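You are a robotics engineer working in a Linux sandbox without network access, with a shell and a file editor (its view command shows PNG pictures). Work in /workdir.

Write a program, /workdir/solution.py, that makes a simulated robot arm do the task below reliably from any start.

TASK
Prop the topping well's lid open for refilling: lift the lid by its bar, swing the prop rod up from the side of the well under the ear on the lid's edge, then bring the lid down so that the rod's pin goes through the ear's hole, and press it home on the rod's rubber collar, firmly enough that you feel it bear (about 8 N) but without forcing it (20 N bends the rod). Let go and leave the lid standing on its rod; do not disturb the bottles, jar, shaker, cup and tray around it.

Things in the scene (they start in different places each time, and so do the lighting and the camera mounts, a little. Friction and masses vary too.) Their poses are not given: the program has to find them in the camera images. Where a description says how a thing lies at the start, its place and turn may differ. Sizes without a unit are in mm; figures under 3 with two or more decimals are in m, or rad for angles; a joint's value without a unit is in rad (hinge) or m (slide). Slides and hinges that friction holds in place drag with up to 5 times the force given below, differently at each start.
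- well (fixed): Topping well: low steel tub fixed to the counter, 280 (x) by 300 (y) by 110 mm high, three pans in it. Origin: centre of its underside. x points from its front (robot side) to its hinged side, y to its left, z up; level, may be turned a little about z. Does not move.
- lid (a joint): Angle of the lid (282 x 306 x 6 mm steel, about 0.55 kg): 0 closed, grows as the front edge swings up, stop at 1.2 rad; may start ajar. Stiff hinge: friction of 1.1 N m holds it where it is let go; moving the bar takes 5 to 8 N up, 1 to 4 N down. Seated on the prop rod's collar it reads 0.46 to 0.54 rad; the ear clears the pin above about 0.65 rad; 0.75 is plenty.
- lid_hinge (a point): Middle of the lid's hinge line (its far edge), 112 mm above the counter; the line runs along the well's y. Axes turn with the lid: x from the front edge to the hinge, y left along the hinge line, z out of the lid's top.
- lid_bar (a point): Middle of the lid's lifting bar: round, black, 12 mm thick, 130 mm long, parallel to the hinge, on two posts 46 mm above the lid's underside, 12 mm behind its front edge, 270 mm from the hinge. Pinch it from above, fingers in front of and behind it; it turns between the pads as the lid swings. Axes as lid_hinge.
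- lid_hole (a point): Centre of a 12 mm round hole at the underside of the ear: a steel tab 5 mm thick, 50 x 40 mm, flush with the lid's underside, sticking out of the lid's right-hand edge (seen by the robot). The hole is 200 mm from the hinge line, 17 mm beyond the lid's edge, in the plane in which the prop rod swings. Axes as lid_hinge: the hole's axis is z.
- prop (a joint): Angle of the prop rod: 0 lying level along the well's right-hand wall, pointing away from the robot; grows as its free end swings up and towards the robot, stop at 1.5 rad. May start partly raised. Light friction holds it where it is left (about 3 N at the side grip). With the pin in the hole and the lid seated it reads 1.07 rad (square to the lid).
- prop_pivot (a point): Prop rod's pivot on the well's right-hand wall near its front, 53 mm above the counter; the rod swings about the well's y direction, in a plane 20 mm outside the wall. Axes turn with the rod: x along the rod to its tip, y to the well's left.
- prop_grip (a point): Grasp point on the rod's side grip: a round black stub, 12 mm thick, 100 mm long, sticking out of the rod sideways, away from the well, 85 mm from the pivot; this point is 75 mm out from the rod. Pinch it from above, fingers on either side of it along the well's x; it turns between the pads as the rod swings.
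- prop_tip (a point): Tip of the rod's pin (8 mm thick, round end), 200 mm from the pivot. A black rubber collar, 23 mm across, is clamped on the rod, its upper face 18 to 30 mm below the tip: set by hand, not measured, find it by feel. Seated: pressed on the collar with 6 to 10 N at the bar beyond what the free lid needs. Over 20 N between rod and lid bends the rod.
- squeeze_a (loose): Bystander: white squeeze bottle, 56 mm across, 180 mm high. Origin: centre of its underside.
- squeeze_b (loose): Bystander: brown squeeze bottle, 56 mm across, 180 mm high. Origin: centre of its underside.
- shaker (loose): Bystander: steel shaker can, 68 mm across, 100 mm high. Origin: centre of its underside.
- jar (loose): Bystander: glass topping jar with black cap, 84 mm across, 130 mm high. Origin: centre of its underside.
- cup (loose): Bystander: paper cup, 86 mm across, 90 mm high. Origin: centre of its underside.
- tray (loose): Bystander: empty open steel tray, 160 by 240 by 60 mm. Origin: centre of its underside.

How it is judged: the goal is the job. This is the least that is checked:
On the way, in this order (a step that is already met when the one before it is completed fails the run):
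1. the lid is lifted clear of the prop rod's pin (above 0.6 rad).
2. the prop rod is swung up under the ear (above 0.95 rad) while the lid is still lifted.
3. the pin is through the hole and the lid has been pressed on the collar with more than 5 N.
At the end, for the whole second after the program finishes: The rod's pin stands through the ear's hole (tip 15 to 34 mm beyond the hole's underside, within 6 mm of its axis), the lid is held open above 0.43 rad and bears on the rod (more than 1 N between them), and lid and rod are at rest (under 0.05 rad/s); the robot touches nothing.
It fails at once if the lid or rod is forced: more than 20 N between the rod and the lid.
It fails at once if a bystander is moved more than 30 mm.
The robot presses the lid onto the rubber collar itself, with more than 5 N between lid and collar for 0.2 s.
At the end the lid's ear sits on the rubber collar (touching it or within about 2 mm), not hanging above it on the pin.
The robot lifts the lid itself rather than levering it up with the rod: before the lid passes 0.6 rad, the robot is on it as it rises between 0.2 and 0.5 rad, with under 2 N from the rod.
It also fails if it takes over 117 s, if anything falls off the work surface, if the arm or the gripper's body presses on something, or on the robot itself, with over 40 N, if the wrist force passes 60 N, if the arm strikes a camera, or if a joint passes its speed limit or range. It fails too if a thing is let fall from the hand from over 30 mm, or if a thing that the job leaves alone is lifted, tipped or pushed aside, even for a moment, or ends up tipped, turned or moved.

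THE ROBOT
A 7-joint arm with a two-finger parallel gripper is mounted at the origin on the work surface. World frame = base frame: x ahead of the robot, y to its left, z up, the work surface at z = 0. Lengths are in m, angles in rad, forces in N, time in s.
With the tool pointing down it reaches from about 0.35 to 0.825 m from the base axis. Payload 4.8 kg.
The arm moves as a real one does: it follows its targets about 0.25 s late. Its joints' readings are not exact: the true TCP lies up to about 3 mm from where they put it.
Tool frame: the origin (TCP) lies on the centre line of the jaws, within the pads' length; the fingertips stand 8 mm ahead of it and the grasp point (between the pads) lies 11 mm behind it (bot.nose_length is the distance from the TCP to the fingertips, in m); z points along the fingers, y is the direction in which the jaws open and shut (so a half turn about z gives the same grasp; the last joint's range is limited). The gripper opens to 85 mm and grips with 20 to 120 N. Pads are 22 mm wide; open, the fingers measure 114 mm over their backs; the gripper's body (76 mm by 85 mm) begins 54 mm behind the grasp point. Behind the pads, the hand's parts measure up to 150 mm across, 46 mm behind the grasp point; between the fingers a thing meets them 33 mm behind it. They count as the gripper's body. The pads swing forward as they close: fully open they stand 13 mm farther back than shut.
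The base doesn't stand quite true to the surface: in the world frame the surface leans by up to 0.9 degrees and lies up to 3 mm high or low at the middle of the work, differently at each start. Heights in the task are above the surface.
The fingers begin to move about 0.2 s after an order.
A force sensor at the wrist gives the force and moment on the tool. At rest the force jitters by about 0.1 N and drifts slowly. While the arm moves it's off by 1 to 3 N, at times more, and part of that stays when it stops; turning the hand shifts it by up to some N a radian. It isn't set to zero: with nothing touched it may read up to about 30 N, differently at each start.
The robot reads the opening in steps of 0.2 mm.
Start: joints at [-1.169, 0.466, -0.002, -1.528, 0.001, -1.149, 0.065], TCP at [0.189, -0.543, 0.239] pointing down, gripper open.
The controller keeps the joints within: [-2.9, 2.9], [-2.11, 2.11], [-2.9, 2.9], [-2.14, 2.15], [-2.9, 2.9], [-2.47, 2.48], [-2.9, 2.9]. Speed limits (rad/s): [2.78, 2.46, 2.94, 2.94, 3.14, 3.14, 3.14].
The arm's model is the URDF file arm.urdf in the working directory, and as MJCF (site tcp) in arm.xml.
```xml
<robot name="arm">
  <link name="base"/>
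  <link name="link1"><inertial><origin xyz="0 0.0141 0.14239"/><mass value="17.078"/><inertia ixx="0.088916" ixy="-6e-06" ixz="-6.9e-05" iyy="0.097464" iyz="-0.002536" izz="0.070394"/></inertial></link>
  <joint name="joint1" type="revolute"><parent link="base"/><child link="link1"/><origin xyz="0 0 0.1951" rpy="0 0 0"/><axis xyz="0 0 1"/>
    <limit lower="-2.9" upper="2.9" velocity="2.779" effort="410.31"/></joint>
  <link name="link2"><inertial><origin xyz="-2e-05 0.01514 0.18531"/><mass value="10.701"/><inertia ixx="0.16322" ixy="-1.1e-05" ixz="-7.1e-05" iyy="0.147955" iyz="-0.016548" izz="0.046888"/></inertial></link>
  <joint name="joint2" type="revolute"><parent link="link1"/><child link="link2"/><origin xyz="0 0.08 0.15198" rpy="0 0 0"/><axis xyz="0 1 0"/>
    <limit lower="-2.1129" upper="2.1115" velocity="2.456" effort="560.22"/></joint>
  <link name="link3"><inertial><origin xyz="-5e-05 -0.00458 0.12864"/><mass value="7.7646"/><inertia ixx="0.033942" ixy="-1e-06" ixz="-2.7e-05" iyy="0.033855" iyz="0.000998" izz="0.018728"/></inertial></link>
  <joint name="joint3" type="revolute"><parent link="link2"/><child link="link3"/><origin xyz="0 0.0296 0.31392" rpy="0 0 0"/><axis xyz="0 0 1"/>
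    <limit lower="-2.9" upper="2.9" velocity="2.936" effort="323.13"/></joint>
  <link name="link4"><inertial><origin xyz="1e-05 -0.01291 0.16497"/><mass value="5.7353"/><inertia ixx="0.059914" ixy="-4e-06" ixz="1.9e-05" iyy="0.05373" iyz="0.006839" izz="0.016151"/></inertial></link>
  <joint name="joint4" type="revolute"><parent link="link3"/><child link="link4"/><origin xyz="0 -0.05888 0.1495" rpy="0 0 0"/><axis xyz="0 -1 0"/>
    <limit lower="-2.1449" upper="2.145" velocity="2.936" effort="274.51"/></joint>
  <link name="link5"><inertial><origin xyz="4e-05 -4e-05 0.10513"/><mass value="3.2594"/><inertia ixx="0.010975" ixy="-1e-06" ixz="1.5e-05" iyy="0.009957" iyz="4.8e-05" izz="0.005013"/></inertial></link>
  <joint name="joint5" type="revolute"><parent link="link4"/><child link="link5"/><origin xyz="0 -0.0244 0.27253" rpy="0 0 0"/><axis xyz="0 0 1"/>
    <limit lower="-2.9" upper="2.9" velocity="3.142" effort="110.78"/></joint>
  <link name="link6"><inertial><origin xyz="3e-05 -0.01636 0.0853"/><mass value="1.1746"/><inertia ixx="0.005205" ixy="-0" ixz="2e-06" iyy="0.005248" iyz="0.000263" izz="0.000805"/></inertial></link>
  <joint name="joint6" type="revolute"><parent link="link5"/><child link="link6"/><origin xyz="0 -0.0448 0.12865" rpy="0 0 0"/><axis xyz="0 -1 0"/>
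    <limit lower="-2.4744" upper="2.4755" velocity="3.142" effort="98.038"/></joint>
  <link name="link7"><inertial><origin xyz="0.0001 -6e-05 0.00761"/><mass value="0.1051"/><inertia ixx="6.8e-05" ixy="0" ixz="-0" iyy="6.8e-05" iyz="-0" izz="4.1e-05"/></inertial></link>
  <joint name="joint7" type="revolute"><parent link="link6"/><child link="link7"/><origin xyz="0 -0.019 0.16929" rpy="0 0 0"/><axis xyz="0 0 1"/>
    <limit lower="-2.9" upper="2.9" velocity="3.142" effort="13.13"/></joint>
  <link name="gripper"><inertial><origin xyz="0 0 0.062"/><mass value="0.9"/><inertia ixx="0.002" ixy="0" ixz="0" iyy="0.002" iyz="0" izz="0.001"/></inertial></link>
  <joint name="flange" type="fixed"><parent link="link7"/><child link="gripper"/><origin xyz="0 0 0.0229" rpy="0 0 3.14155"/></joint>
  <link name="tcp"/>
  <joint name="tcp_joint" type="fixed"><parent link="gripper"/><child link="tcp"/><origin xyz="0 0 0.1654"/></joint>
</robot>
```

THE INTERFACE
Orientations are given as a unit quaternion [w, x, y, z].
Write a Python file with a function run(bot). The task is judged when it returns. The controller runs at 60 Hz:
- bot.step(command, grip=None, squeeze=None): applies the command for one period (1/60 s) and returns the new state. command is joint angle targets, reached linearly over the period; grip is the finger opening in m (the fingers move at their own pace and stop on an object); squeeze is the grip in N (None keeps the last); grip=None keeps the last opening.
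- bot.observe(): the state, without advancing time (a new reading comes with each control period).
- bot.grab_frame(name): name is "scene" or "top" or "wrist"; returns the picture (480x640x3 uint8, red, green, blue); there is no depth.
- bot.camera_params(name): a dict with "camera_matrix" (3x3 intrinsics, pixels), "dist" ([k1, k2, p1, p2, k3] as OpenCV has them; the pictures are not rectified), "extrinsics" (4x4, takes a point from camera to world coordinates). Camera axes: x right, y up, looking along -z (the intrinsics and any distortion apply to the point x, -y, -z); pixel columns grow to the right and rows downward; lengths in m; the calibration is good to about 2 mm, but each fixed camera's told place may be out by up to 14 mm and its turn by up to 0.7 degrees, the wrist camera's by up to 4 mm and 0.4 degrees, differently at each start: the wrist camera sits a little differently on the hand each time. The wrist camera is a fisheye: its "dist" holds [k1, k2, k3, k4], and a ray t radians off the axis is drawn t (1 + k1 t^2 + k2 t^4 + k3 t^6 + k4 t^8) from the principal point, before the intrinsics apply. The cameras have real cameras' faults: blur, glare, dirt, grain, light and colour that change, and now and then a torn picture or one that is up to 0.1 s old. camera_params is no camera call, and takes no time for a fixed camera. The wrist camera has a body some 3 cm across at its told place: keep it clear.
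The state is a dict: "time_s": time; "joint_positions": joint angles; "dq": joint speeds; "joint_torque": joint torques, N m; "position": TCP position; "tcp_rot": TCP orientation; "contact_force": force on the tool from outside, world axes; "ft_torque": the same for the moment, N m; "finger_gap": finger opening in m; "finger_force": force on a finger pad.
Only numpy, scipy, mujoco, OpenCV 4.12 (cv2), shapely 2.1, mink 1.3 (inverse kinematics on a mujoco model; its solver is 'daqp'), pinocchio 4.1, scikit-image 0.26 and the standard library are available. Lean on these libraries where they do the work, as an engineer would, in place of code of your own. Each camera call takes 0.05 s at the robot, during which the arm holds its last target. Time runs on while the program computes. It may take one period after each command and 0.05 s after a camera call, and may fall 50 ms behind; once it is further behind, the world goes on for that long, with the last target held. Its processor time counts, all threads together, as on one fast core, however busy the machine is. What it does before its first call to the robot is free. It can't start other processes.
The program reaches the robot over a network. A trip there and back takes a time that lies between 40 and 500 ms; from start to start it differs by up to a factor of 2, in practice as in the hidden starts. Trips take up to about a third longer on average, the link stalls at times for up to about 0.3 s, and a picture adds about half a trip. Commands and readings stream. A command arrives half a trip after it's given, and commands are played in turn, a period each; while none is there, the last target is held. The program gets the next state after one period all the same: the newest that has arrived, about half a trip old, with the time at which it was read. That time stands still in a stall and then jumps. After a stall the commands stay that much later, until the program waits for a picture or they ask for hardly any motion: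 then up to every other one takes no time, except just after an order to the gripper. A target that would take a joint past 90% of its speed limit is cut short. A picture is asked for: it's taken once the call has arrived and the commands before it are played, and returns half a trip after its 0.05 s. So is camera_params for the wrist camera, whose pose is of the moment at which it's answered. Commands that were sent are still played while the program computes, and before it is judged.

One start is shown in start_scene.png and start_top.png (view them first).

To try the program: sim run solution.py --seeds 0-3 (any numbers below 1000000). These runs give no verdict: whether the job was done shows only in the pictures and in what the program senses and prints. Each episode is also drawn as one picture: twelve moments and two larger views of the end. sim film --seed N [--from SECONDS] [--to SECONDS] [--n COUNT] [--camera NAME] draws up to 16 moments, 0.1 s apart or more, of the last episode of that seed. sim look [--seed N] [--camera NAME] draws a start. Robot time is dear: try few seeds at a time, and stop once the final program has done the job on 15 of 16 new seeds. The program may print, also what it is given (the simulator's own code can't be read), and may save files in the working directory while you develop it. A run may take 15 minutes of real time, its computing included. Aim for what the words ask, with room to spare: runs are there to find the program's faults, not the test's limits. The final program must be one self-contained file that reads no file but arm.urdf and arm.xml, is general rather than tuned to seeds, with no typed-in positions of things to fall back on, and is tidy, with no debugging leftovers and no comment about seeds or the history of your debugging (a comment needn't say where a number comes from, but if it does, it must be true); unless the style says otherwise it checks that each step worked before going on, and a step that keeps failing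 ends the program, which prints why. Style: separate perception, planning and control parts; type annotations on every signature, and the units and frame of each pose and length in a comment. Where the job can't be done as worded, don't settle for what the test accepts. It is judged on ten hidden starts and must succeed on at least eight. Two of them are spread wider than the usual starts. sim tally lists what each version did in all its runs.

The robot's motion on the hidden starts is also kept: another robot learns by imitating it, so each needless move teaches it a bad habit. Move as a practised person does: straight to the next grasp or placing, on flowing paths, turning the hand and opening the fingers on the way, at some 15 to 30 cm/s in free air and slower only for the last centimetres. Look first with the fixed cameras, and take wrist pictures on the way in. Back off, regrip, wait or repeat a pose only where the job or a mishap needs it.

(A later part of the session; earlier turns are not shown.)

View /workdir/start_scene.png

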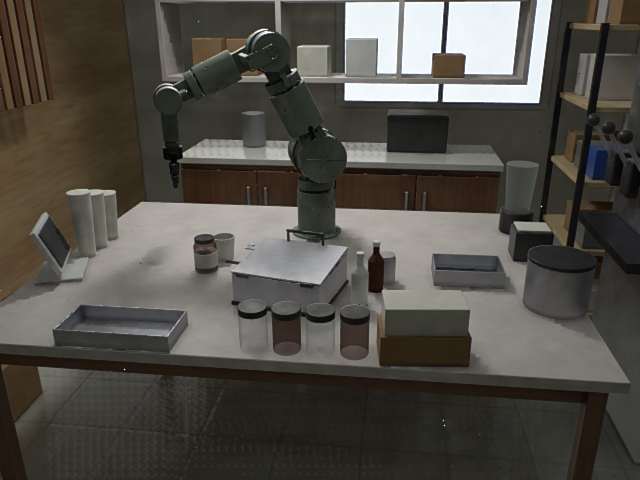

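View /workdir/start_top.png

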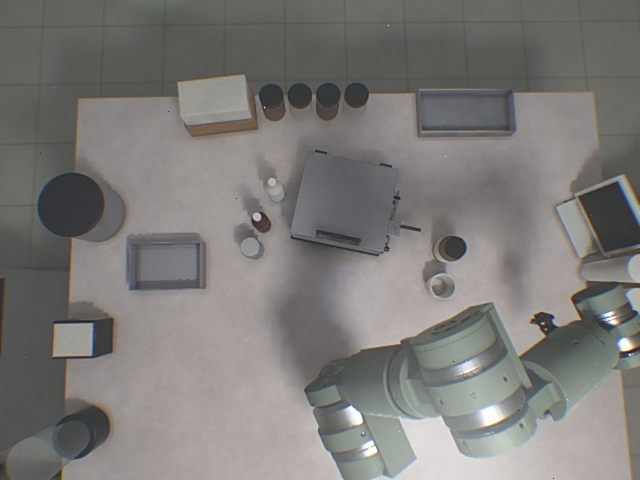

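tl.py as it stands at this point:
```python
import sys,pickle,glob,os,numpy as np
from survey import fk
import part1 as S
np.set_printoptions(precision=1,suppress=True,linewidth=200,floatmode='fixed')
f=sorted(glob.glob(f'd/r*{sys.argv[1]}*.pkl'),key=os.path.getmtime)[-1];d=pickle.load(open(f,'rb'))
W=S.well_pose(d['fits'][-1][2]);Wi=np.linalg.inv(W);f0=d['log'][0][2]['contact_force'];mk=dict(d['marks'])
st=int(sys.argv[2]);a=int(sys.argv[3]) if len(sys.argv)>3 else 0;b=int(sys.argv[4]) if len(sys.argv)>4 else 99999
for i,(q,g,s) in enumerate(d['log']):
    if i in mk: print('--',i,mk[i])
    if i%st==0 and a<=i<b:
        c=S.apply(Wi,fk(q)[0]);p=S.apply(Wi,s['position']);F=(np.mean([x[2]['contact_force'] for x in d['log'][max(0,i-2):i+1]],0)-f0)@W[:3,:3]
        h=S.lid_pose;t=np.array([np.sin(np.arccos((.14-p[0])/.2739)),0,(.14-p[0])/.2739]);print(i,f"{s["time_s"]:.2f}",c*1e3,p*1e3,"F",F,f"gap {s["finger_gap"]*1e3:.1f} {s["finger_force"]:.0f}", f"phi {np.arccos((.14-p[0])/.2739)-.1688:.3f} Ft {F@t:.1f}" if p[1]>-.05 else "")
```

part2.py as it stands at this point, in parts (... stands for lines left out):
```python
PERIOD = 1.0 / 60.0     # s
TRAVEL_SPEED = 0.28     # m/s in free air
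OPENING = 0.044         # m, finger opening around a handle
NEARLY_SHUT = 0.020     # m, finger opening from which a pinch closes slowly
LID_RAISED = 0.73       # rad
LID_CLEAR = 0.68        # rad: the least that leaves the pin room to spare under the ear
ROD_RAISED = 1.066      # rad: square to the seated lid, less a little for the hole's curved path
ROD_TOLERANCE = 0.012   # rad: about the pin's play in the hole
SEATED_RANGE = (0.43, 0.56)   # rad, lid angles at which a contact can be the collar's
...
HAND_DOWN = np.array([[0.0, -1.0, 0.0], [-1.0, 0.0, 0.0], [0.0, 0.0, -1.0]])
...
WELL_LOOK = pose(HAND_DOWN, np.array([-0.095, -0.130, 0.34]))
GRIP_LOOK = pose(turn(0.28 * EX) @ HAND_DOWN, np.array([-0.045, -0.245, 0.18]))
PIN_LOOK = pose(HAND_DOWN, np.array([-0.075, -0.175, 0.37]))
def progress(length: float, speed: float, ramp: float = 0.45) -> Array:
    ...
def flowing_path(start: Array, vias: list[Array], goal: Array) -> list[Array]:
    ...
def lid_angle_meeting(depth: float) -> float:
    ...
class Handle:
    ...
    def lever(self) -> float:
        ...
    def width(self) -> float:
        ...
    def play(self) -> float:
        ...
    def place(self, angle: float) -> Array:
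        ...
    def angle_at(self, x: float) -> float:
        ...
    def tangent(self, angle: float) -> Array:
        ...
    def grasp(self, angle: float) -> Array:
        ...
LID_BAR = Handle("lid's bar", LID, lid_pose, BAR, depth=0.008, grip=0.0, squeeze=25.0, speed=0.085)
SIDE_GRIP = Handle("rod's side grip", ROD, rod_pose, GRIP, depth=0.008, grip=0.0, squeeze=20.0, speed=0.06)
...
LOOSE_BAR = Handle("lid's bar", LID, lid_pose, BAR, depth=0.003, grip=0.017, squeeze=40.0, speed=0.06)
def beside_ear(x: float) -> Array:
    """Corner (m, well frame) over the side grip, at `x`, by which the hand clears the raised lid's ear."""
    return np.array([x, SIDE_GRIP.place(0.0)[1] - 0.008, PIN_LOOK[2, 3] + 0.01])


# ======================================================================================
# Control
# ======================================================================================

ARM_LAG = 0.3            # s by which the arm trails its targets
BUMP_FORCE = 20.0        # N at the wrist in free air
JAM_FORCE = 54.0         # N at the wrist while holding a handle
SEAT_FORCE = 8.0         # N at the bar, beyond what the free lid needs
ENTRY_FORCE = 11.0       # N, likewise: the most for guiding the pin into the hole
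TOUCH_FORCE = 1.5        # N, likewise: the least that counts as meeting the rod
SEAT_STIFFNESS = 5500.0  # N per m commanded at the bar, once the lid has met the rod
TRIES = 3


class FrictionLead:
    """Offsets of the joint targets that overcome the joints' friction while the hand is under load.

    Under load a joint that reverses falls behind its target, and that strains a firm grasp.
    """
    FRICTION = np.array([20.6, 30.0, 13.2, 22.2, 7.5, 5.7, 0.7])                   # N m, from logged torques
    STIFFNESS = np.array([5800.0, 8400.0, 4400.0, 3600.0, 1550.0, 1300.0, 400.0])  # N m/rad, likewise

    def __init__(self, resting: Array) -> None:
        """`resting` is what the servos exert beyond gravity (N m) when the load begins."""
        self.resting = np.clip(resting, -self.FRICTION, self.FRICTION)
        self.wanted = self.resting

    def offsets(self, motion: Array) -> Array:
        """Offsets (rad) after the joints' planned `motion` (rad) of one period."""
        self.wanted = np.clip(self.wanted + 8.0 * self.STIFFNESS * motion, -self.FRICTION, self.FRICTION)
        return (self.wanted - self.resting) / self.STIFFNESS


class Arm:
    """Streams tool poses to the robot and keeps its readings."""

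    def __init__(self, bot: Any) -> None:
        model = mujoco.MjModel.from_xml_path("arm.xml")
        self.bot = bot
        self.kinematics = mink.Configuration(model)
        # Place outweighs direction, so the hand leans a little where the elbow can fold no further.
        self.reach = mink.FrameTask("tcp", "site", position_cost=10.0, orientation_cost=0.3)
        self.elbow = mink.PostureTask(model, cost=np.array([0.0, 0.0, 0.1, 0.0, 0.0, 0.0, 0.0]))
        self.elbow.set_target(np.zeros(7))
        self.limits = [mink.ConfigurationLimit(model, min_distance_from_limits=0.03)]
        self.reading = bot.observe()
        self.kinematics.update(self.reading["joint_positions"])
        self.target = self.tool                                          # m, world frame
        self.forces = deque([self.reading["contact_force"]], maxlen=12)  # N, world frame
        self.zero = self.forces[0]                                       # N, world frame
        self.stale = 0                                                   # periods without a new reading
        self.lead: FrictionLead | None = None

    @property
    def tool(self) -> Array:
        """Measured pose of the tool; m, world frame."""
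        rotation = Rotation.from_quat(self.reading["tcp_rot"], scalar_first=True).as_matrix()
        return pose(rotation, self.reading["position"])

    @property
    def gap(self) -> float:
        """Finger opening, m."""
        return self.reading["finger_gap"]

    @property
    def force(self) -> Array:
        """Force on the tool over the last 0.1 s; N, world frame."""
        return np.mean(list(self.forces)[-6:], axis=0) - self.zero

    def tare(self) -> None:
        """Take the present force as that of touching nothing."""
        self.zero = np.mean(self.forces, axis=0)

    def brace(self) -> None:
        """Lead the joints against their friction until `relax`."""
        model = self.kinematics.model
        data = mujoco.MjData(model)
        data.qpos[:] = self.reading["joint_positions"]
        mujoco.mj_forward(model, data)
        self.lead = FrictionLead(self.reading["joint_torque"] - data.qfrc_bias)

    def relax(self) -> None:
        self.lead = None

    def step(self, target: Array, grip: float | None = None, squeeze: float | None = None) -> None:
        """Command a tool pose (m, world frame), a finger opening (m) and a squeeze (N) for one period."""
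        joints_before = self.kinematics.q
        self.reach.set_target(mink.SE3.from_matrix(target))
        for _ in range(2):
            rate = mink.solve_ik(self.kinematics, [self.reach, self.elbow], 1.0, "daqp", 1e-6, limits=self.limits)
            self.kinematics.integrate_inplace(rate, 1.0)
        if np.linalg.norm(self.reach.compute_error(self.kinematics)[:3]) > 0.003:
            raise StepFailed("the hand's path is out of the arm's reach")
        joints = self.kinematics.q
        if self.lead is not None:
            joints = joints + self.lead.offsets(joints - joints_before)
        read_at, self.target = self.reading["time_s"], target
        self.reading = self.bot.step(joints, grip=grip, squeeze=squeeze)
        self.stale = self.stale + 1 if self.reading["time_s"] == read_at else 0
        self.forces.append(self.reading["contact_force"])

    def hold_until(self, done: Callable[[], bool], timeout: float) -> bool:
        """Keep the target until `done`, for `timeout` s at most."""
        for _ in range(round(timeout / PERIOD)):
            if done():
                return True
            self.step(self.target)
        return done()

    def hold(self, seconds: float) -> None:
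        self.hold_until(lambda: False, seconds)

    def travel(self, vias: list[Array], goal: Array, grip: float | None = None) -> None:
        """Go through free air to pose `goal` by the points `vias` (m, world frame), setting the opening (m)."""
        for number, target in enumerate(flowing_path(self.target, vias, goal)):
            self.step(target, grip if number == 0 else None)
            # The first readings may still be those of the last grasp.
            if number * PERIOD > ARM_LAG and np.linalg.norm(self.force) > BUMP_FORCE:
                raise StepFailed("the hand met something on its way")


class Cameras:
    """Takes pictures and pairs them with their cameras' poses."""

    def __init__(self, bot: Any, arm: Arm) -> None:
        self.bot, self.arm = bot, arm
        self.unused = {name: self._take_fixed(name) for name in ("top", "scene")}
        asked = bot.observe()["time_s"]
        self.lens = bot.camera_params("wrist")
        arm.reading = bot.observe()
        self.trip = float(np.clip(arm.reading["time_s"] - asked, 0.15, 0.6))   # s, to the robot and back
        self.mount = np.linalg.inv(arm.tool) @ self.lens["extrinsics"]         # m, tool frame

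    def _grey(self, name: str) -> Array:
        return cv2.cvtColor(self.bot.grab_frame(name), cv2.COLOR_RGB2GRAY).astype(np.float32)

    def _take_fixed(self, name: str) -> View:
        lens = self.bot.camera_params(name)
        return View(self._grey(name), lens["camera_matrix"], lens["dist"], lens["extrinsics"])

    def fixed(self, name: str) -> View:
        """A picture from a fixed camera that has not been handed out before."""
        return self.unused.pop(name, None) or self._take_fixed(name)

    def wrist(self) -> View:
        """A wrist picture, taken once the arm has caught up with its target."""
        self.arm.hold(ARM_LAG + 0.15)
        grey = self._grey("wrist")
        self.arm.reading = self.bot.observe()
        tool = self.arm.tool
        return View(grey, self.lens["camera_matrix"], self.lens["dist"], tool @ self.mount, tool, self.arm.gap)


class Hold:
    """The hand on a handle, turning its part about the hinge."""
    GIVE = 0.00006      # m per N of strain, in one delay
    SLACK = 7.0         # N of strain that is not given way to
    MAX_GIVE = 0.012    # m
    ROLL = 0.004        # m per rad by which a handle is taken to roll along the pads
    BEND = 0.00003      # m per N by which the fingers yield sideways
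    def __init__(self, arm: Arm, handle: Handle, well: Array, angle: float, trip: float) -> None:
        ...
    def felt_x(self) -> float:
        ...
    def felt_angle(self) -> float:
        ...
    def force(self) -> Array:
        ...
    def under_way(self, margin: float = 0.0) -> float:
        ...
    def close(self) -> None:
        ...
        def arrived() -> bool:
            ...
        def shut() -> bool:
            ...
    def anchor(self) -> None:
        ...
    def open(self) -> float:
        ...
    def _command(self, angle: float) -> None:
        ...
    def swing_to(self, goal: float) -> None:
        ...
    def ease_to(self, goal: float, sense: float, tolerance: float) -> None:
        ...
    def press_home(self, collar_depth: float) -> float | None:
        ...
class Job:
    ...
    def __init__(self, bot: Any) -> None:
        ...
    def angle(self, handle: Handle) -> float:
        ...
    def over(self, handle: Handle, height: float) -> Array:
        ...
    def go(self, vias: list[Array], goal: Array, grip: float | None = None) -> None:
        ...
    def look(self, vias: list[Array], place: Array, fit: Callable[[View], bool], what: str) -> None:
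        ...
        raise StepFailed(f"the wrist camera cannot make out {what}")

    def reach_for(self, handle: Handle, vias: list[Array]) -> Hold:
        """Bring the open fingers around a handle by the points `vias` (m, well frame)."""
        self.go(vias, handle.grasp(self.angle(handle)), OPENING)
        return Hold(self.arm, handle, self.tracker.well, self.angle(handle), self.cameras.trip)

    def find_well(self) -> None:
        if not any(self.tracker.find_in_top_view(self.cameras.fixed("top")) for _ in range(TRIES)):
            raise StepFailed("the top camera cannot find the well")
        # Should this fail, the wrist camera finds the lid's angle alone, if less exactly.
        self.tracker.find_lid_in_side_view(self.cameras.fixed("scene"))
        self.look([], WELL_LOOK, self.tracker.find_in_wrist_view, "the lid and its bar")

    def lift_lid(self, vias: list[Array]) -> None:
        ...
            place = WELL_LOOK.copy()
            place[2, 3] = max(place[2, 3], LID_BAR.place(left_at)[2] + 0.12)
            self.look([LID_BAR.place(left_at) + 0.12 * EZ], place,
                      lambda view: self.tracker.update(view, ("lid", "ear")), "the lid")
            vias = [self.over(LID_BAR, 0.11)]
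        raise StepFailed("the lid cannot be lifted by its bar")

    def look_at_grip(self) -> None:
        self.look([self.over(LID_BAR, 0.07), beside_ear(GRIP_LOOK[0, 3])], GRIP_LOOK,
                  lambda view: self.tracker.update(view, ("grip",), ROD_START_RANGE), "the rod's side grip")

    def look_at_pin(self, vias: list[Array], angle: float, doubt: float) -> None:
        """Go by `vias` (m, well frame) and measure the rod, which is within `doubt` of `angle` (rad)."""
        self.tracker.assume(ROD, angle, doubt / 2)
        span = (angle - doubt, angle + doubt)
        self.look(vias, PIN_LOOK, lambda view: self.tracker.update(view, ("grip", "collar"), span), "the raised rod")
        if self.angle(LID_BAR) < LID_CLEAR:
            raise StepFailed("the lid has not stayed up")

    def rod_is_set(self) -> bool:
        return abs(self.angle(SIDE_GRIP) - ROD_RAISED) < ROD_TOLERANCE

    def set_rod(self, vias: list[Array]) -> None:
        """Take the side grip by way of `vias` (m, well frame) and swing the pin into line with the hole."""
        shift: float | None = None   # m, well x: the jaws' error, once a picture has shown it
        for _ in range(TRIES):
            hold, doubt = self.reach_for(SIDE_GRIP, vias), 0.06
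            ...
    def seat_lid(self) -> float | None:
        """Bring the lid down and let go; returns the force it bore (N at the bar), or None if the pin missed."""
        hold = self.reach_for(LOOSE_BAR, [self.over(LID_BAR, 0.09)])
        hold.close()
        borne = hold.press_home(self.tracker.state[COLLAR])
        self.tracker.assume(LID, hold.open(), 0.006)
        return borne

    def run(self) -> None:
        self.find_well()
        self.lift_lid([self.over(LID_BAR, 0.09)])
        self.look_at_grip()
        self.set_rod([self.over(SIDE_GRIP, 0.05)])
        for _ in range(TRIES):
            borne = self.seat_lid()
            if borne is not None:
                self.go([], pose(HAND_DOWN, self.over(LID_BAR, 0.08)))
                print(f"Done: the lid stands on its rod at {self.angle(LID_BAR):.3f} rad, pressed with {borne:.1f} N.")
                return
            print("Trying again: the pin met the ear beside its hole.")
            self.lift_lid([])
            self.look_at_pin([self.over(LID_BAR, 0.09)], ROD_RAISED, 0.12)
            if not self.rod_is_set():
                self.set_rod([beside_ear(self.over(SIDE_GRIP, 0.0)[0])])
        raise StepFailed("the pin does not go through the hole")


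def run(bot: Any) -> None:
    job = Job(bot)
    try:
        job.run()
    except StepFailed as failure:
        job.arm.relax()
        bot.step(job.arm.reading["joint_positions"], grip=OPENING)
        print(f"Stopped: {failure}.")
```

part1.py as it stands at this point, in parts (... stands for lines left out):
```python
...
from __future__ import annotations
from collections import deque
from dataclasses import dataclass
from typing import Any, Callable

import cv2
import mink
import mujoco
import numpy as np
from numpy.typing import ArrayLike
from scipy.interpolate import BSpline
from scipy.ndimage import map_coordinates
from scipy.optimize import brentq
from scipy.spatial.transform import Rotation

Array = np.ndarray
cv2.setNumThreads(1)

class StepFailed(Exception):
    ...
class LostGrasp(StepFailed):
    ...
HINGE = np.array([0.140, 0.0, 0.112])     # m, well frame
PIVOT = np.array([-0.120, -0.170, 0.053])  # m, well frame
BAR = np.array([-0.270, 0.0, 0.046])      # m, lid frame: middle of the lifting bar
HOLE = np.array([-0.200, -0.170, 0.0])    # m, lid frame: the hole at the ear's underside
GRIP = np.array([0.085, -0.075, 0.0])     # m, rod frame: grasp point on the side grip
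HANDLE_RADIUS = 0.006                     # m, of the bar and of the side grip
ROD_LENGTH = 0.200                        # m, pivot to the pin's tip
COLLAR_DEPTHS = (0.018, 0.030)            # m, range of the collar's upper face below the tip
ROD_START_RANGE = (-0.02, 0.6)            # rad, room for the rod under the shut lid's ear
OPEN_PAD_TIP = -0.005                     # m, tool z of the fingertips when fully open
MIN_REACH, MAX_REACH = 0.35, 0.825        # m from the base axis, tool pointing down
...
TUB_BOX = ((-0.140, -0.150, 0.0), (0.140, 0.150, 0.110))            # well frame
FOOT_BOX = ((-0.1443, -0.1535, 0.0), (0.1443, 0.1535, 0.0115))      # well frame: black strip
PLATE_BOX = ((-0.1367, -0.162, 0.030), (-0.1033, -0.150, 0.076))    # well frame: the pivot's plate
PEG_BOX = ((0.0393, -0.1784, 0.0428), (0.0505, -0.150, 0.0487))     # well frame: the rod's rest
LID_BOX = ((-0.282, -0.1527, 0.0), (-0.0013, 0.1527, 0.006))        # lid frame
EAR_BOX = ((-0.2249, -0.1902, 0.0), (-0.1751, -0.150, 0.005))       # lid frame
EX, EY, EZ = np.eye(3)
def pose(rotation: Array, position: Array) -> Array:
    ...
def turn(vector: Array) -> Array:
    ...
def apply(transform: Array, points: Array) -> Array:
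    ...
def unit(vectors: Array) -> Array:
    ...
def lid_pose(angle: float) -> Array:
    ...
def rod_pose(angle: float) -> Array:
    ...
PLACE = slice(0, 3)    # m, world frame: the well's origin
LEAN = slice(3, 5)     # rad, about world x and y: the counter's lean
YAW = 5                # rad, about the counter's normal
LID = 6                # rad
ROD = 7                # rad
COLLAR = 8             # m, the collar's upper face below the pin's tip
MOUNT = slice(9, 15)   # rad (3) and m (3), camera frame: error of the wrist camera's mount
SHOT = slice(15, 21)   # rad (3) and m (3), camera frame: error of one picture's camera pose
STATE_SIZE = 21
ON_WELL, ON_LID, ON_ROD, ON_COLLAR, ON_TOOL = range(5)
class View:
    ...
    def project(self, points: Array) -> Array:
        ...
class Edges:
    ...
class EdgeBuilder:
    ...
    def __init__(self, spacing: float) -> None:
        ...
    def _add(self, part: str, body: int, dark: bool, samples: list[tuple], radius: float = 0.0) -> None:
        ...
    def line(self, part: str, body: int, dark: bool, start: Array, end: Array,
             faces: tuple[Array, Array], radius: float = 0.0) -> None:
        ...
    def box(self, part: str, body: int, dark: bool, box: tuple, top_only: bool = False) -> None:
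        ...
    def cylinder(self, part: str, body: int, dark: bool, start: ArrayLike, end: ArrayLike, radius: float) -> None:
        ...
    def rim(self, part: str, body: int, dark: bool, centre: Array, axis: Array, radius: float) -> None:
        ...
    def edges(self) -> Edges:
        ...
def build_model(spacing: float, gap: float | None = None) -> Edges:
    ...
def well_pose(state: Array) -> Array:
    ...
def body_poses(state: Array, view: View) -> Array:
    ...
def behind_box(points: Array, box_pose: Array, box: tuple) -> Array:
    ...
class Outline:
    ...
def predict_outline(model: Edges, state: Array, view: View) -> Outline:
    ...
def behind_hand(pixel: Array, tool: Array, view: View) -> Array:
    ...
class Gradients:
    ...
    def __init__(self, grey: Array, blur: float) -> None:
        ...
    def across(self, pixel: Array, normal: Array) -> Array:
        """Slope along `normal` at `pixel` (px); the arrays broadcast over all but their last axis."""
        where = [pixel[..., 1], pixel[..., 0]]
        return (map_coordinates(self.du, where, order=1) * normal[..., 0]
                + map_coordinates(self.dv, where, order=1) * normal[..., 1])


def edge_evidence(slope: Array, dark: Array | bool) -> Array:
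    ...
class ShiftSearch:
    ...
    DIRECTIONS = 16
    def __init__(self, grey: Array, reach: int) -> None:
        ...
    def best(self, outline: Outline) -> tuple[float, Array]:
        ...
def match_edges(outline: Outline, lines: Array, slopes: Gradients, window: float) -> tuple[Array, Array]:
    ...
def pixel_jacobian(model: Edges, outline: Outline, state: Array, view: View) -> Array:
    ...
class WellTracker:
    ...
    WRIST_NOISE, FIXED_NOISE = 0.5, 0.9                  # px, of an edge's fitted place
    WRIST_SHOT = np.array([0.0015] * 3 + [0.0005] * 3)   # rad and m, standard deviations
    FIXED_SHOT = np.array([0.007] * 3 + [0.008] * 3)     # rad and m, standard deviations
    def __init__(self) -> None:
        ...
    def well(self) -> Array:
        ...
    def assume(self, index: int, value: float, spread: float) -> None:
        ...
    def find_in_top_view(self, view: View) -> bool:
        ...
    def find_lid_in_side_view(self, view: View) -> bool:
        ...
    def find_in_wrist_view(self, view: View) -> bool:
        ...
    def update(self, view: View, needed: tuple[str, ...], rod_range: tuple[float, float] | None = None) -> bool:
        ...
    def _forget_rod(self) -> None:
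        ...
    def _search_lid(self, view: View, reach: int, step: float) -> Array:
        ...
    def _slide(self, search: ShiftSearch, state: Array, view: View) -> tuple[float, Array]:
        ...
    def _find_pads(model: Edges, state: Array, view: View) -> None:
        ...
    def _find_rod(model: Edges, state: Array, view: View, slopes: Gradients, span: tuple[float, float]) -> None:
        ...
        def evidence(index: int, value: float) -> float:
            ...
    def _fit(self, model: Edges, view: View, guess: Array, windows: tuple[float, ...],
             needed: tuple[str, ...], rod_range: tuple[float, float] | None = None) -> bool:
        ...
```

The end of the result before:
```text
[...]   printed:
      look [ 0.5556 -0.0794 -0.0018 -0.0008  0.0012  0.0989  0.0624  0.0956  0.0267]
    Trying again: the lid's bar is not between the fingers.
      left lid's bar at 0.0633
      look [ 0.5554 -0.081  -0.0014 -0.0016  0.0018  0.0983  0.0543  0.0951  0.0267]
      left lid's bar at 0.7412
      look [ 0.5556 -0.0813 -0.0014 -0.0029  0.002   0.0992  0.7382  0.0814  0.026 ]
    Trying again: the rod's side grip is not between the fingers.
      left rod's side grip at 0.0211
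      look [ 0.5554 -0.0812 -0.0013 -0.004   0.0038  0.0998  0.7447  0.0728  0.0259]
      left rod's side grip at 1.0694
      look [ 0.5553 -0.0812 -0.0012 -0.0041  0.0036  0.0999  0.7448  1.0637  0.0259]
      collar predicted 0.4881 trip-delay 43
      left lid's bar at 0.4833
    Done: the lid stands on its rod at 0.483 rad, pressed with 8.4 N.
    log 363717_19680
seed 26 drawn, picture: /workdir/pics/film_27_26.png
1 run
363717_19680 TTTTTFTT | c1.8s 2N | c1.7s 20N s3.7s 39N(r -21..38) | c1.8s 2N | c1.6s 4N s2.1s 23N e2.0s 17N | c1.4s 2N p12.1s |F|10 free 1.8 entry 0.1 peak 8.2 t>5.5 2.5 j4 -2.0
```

```bash
cd /workdir; python tl.py 363717_19680 10 | sed -n '/swing_to/,/open/p' | head -36; python sm.py 12
```

```bash
cd /workdir; python - <<'E'
s=open('part2.py').read()
s=s.replace('''        model = mujoco.MjModel.from_xml_path("arm.xml")
        self.bot = bot
''','''        model = mujoco.MjModel.from_xml_path("arm.xml")
        model.joint("joint4").range[1] = STRAIGHTEST_ELBOW
        self.bot = bot
''')
s=s.replace("where the elbow can fold no further.","where the elbow can fold or stretch no further.")
s=s.replace("TRIES = 3\n","STRAIGHTEST_ELBOW = -0.45   # rad, short of the stretched arm's singularity\nTRIES = 3\n")
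open('part2.py','w').write(s)
E
grep -n joint4 arm.xml; cat part1.py part2.py > full.py; python ik1.py
```

```text
-- 636 swing_to
640 13.24 [-127.4   -0.2  164.7] [-128.7    0.1  163.4] F [-7.8 -8.7  2.9] gap 11.1 25 phi 0.026 Ft 1.4
650 13.41 [-122.6   -1.0  172.2] [-128.7    0.1  163.4] F [-7.8 -8.7  3.0] gap 11.1 25 phi 0.026 Ft 1.4
660 13.56 [-121.0   -1.0  179.5] [-128.7    0.1  163.4] F [-7.8 -8.6  3.0] gap 11.1 25 phi 0.026 Ft 1.4
670 13.75 [-117.8   -0.8  191.9] [-128.7    0.1  163.4] F [-7.9 -8.7  3.0] gap 11.1 25 phi 0.026 Ft 1.4
680 13.91 [-113.5   -0.7  205.5] [-128.8    0.2  163.6] F [  4.1 -11.6  -5.9] gap 11.1 24 phi 0.024 Ft -5.0
690 14.08 [-108.4   -0.6  218.9] [-127.5   -0.0  169.4] F [ 4.9 -1.3 -9.0] gap 11.1 24 phi 0.048 Ft -7.8
700 14.25 [-102.7   -0.4  232.1] [-124.5    0.0  180.3] F [ 4.3 -0.7 -9.2] gap 11.1 24 phi 0.094 Ft -7.8
710 14.40 [-96.4  -0.2 244.9] [-119.7   -0.2  194.6] F [-3.8  6.9 -6.2] gap 11.1 25 phi 0.154 Ft -7.0
720 14.59 [-89.7  -0.0 255.8] [-112.9   -0.1  212.0] F [-5.9  7.8 -5.7] gap 11.1 25 phi 0.225 Ft -7.5
730 14.71 [-82.3   0.1 266.0] [-108.9   -0.1  221.2] F [-3.7  7.3 -6.5] gap 11.1 24 phi 0.262 Ft -7.5
740 14.88 [-74.1   0.1 277.7] [-102.2   -0.0  234.5] F [-0.8  5.4 -8.0] gap 11.1 24 phi 0.317 Ft -7.5
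750 15.09 [-65.2   0.1 288.8] [-93.3   0.1 250.1] F [  3.7   5.5 -11.5] gap 11.1 24 phi 0.383 Ft -7.8
760 15.25 [-55.7   0.1 299.5] [-85.2   0.1 262.5] F [ 10.1   5.8 -15.9] gap 11.1 24 phi 0.437 Ft -7.3
770 15.42 [-46.9   0.2 308.3] [-76.5   0.2 274.4] F [ 15.8   5.2 -20.7] gap 11.1 24 phi 0.490 Ft -6.7
780 15.53 [-40.2   0.2 314.3] [-71.0   0.2 281.5] F [ 17.3   5.0 -22.6] gap 11.1 24 phi 0.523 Ft -6.4
790 15.74 [-35.9   0.3 317.8] [-58.9   0.3 295.3] F [ 20.1   4.1 -29.2] gap 10.9 24 phi 0.589 Ft -7.4
800 15.93 [-33.4   0.3 319.4] [-49.1   0.4 305.2] F [ 20.8   3.9 -30.6] gap 10.9 24 phi 0.640 Ft -6.1
810 16.07 [-31.4   0.4 320.6] [-43.0   0.4 310.9] F [ 19.7   3.6 -32.1] gap 10.9 24 phi 0.670 Ft -6.8
820 16.24 [-29.8   0.4 321.4] [-37.7   0.5 315.6] F [ 17.1   2.9 -30.8] gap 10.9 24 phi 0.696 Ft -7.0
830 16.43 [-28.6   0.4 321.9] [-34.4   0.5 318.4] F [ 16.9   2.2 -30.6] gap 10.9 24 phi 0.712 Ft -6.4
840 16.54 [-27.8   0.5 322.1] [-32.8   0.5 319.7] F [ 14.7   1.9 -29.4] gap 10.9 24 phi 0.719 Ft -7.1
850 16.74 [-27.3   0.5 322.1] [-30.8   0.6 321.2] F [ 11.1   1.6 -25.5] gap 10.9 25 phi 0.729 Ft -7.3
-- 859 open
-- 1620 swing_to
1620 31.18 [ -35.2 -245.0   51.1] [ -34.9 -245.4   51.6] F [-0.0 -0.8  2.8] gap 11.3 21 
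1630 31.39 [ -36.8 -244.2   52.7] [ -34.9 -245.4   51.6] F [-0.1 -0.7  2.9] gap 11.3 21 
1640 31.53 [ -36.9 -245.8   57.0] [ -34.9 -245.4   51.6] F [-2.8 -1.8  2.7] gap 11.3 21 
1650 31.71 [ -41.6 -247.0   64.0] [ -34.9 -245.4   51.6] F [-3.6 -1.6  3.0] gap 11.3 21 
1660 31.89 [ -44.1 -246.8   73.8] [ -34.9 -245.4   51.6] F [-2.7 -2.0  2.7] gap 11.3 21 
1670 32.03 [ -47.7 -246.7   83.5] [ -35.1 -245.2   52.8] F [ 11.6 -13.3  -6.6] gap 11.3 20 
1680 32.18 [ -51.9 -246.7   92.0] [ -35.6 -245.1   57.9] F [ 12.5 -18.2  -6.9] gap 11.3 20 
1690 32.38 [ -57.2 -246.7  100.2] [ -37.6 -245.3   68.8] F [ 7.3 -7.8 -7.1] gap 11.3 19 
1700 32.57 [ -63.7 -246.6  108.1] [ -41.0 -245.4   79.7] F [ 9.5 -6.5 -4.9] gap 11.3 19 
1710 32.73 [ -71.0 -246.5  115.2] [ -44.5 -245.4   87.8] F [10.0 -4.9 -3.9] gap 11.3 19 
1720 32.89 [ -77.8 -246.4  120.5] [ -48.5 -245.5   95.1] F [13.0 -3.4 -1.4] gap 11.3 20 
378165_19277 TTTTT | c1.1s 39N s3.0s 19N(r -8..9) | c1.4s 4N s1.9s 22N e1.2s 18N | c1.1s 2N p9.5s |F|29 free 1.5 entry 0.5 peak 7.0 t>5.5 1.7 j4 -1.97
381115_19285 TTTTTT | c1.2s 33N s2.9s 32N(r -10..29) | c1.2s 16N s2.0s 14N e1.1s 11N | c1.2s 9N s1.1s 10N e0.6s 14N | c1.2s 2N p7.8s |F|31 free 1.9 entry 0.2 peak 8.3 t>5.5 0.8 j4 -1.91
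324532_19288 TTTTTT | c1.5s 5N s2.8s 22N(r -11..13) | c1.6s 15N s2.1s 20N e1.3s 27N | c1.7s 16N s1.1s 16N e1.2s 16N | c1.4s 2N p9.3s |F|25 free 2.5 entry 0.1 peak 7.7 t>5.5 1.1 j4 -1.99
349806_19420 TTTTT | c1.5s 24N s2.8s 16N(r -8..13) | c1.4s 5N s2.1s 24N e0.3s 19N | c1.1s 2N p9.1s |F|25 free 2.2 entry 0.5 peak 8.3 t>5.5 0.8 j4 -1.95
381115_19422 TTTTT | c1.4s 16N s3.2s 44N(r -12..43) | c1.5s 13N s2.0s 18N e2.5s 13N | c1.1s 2N p8.0s |F|22 free 2.5 entry 0.7 peak 8.3 t>5.5 0.8 j4 -1.91
324532_19427 TTTTT | c1.7s 6N s2.9s 19N(r -8..15) | c1.7s 9N s2.1s 17N e1.8s 19N | c1.4s 3N p11.8s |F|20 free 3.1 entry 0.2 peak 8.4 t>5.5 3.4 j4 -1.99
361516_19512 TTTTT | c1.5s 23N s2.8s 23N(r -9..21) | c1.6s 4N s2.2s 26N e1.7s 15N | c1.2s 2N p8.0s |F|9 free 2.1 entry 0.3 peak 7.4 t>5.5 0.8 j4 -1.96
381115_19512 TTTTT | c1.4s 16N s3.5s 33N(r -12..32) | c1.6s 10N s2.0s 16N e2.3s 17N | c1.1s 3N p7.9s |F|17 free 1.9 entry 0.9 peak 8.6 t>5.5 0.9 j4 -1.91
334565_19516 TTTTT | c1.7s 15N s3.1s 26N(r -13..22) | c1.9s 7N s1.9s 22N e1.9s 15N | c1.3s 2N p11.0s |F|19 free 2.5 entry 0.2 peak 7.3 t>5.5 1.5 j4 -2.02
363717_19516 TTTTT | c1.6s 26N s3.1s 28N(r -19..25) | c1.8s 2N s2.0s 19N e2.0s 15N | c1.4s 2N p11.6s |F|11 free 1.8 entry 0.7 peak 8.3 t>5.5 1.6 j4 -2.0
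361516_19615 TTTTTTT | c1.5s 22N s2.8s 19N(r -11..16) | c1.6s 3N s2.2s 25N e1.7s 20N | c1.2s 2N p5.1s |F|14 free 2.3 entry 11.3 peak 11.3 t>5.5 1.7 | c1.4s 11N s1.2s 17N(r -6..16) | c1.6s 7N s1.1s 16N e3.1s 19N | c1.2s 1N p8.5s |F|9 free 1.7 entry 0.4 peak 7.2 t>5.5 1.3 j4 -1.96
363717_19680 TTTTTFTT | c1.8s 2N | c1.7s 20N s3.7s 39N(r -21..38) | c1.8s 2N | c1.6s 4N s2.1s 23N e2.0s 17N | c1.4s 2N p12.1s |F|10 free 1.8 entry 0.1 peak 8.2 t>5.5 2.5 j4 -2.0
/workdir/tl.py:12: RuntimeWarning: invalid value encountered in arccos
  h=S.lid_pose;t=np.array([np.sin(np.arccos((.14-p[0])/.2739)),0,(.14-p[0])/.2739]);print(i,f"{s["time_s"]:.2f}",c*1e3,p*1e3,"F",F,f"gap {s["finger_gap"]*1e3:.1f} {s["finger_force"]:.0f}", f"phi {np.arccos((.14-p[0])/.2739)-.1688:.3f} Ft {F@t:.1f}" if p[1]>-.05 else "")
```

```text
14:            <joint name="joint4" axis="0 -1 0" range="-2.1449 2.145" armature="11.1"/>
0.62 -0.1 0.3 look:0 bar:0 glook:0 g0:0 g1:0 pin:0 b:0 qmax [1.17 1.08 0.   1.81 0.19 1.75 1.15] dq 1.33
0.65 -0.1 0.3 look:0 bar:0 glook:2 g0:0 g1:0 pin:0 b:0 qmax [1.17 1.15 0.05 1.72 0.16 1.81 1.16] dq 1.44
0.65 -0.15 0.3 look:0 bar:0 glook:6 g0:0 g1:0 pin:0 b:0 qmax [1.17 1.19 0.12 1.68 0.1  1.82 1.08] dq 1.66
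0.65 -0.15 0.4 look:0 bar:0 glook:10 g0:0 g1:0 pin:0 b:0 qmax [1.17 1.23 0.18 1.65 0.09 1.82 0.97] dq 1.97
0.66 -0.16 0.4 look:0 bar:0 glook:12 g0:0 g1:0 pin:0 b:0 qmax [1.17 1.25 0.22 1.61 0.08 1.81 0.96] dq 1.98
0.67 -0.17 0.45 look:0 bar:0 glook:15 g0:1 g1:0 pin:3 b:0 qmax [1.17 1.28 0.28 1.56 0.11 1.8  0.9 ] dq 2.23
0.68 -0.1 0.4 look:0 bar:0 glook:10 g0:0 g1:0 pin:0 b:0 qmax [1.17 1.23 0.18 1.61 0.09 1.81 1.06] dq 1.85
```

```bash
cd /workdir; sed -i 's/ROLL = 0.004        #/ROLL = 0.0025       #/' part2.py; cat part1.py part2.py devwrap.py > dev.py; sim run dev.py --seeds 1,11,26 | grep -E "^seed|peaks|Done|Stop|Try|log"; python sm.py 3
```

```text
seed 1: ran (36.32 s, 0.34 s of it while the program computed)
  peaks (forces smoothed over 0.04 s; joint_speed as a share of its limit): {'wrist_N': 20.85, 'joint_speed': 0.26}
    Done: the lid stands on its rod at 0.498 rad, pressed with 7.0 N.
    log 344499_19742
seed 11: ran (39.09 s, 0.37 s of it while the program computed)
  peaks (forces smoothed over 0.04 s; joint_speed as a share of its limit): {'wrist_N': 24.07, 'joint_speed': 0.3}
    Done: the lid stands on its rod at 0.493 rad, pressed with 7.3 N.
    log 324532_19743
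seed 26: ran (40.63 s, 0.4 s of it while the program computed)
  peaks (forces smoothed over 0.04 s; joint_speed as a share of its limit): {'wrist_N': 24.96, 'joint_speed': 0.31}
    Done: the lid stands on its rod at 0.480 rad, pressed with 7.1 N.
    log 363717_19745
seed 1 drawn, picture: /workdir/pics/film_30_1.png
seed 11 drawn, picture: /workdir/pics/film_30_11.png
seed 26 drawn, picture: /workdir/pics/film_30_26.png
344499_19742 TTTTT | c1.5s 18N s3.1s 19N(r -13..8) | c1.6s 7N s1.8s 20N e1.9s 15N | c1.2s 3N p8.3s |F|21 free 3.0 entry 0.3 peak 7.0 t>5.5 0.9 j4 -1.95
324532_19743 TTTTT | c1.7s 6N s3.0s 25N(r -13..14) | c1.7s 11N s2.1s 19N e1.9s 18N | c1.4s 2N p9.9s |F|17 free 3.2 entry 0.2 peak 7.6 t>5.5 1.5 j4 -1.99
363717_19745 TTTTT | c1.6s 26N s3.1s 24N(r -19..18) | c1.7s 2N s2.0s 18N e2.0s 23N | c1.4s 2N p11.6s |F|10 free 2.2 entry 0.8 peak 7.8 t>5.5 1.6 j4 -2.0
```

```bash
cd /workdir; python - <<'E'
s=open('part2.py').read()
old=s[s.index("ARM_LAG = 0.3"):s.index("TRIES = 3\n")]
new='''ARM_LAG = 0.3                # s by which the arm trails its targets
STRAIGHTEST_ELBOW = -0.45    # rad, short of the stretched arm's singularity
BUMP_FORCE = 20.0            # N at the wrist in free air
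JAM_FORCE = 54.0             # N at the wrist while holding a handle
SEAT_FORCE = 8.0             # N at the bar, beyond what the free lid needs
ENTRY_FORCE = 11.0           # N, likewise: the most for guiding the pin into the hole
TOUCH_FORCE = 1.5            # N, likewise: the least that counts as meeting the rod
SEAT_STIFFNESS = 5500.0      # N per m commanded at the bar, once the lid has met the rod
'''
s=s.replace(old,new)
s=s.replace('''    def relax(self) -> None:
''','''    def relax(self) -> None:
        """End what `brace` began."""
''')
s=s.replace('''    def hold(self, seconds: float) -> None:
''','''    def hold(self, seconds: float) -> None:
        """Keep the target for a time (s)."""
''')
s=s.replace('''    def find_well(self) -> None:
''','''    def find_well(self) -> None:
        """Find the well with the fixed cameras, then closely with the wrist camera on the way to the bar."""
''')
s=s.replace('''    def look_at_grip(self) -> None:
''','''    def look_at_grip(self) -> None:
        """Leave the bar and measure the lying rod on the way down to its side grip."""
''')
s=s.replace('''    def rod_is_set(self) -> bool:
''','''    def rod_is_set(self) -> bool:
        """Whether the pin was last seen in line with the hole."""
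''')
s=s.replace('''    def run(self) -> None:
''','''    def run(self) -> None:
        """Do the job; raises StepFailed if a step keeps failing."""
''')
s=s.replace('''def run(bot: Any) -> None:
''','''def run(bot: Any) -> None:
    """Prop the lid open, or stop, let go and say why not."""
''')
open('part2.py','w').write(s)
E
cat part1.py part2.py > solution.py; awk 'length>120{print FILENAME": "FNR}' solution.py; python - <<'E'
import ast,re
src=open('/workdir/solution.py').read();t=ast.parse(src)
for n in ast.walk(t):
    if isinstance(n,ast.FunctionDef):
        if n.returns is None or any(a.annotation is None and a.arg!='self' for a in n.args.args): print('unannotated',n.name)
        if len(re.findall(r'\b'+n.name+r'\b',src))<2: print('unused',n.name)
for name in set(re.findall(r'\b[A-Z][A-Z_]{2,}\b',src))|{'deque','Callable','ArrayLike','BSpline','brentq','map_coordinates'}:
    if len(re.findall(r'\b'+name+r'\b',src))<2: print('once',name)
E
sim run solution.py --seeds 100-103
```

```text
once INTER_AREA
seed 100: ran (35.88 s, 0.37 s of it while the program computed)
  peaks (forces smoothed over 0.04 s; joint_speed as a share of its limit): {'wrist_N': 31.31, 'joint_speed': 0.29}
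  printed:
    Done: the lid stands on its rod at 0.502 rad, pressed with 7.5 N.
seed 101: ran (38.4 s, 0.43 s of it while the program computed)
  peaks (forces smoothed over 0.04 s; joint_speed as a share of its limit): {'wrist_N': 32.67, 'joint_speed': 0.28}
  printed:
    Done: the lid stands on its rod at 0.473 rad, pressed with 7.5 N.
seed 102: ran (38.8 s, 0.41 s of it while the program computed)
  peaks (forces smoothed over 0.04 s; joint_speed as a share of its limit): {'wrist_N': 25.01, 'joint_speed': 0.27}
  printed:
    Done: the lid stands on its rod at 0.497 rad, pressed with 7.1 N.
seed 103: ran (35.89 s, 0.47 s of it while the program computed)
  peaks (forces smoothed over 0.04 s; joint_speed as a share of its limit): {'wrist_N': 29.77, 'joint_speed': 0.32}
  printed:
    Done: the lid stands on its rod at 0.498 rad, pressed with 7.4 N.
seed 100 drawn, picture: /workdir/pics/film_34_100.png
seed 101 drawn, picture: /workdir/pics/film_34_101.png
seed 102 drawn, picture: /workdir/pics/film_34_102.png
seed 103 drawn, picture: /workdir/pics/film_34_103.png
4 run
```

View /workdir/pics/film_34_100.png

View /workdir/pics/film_34_101.png

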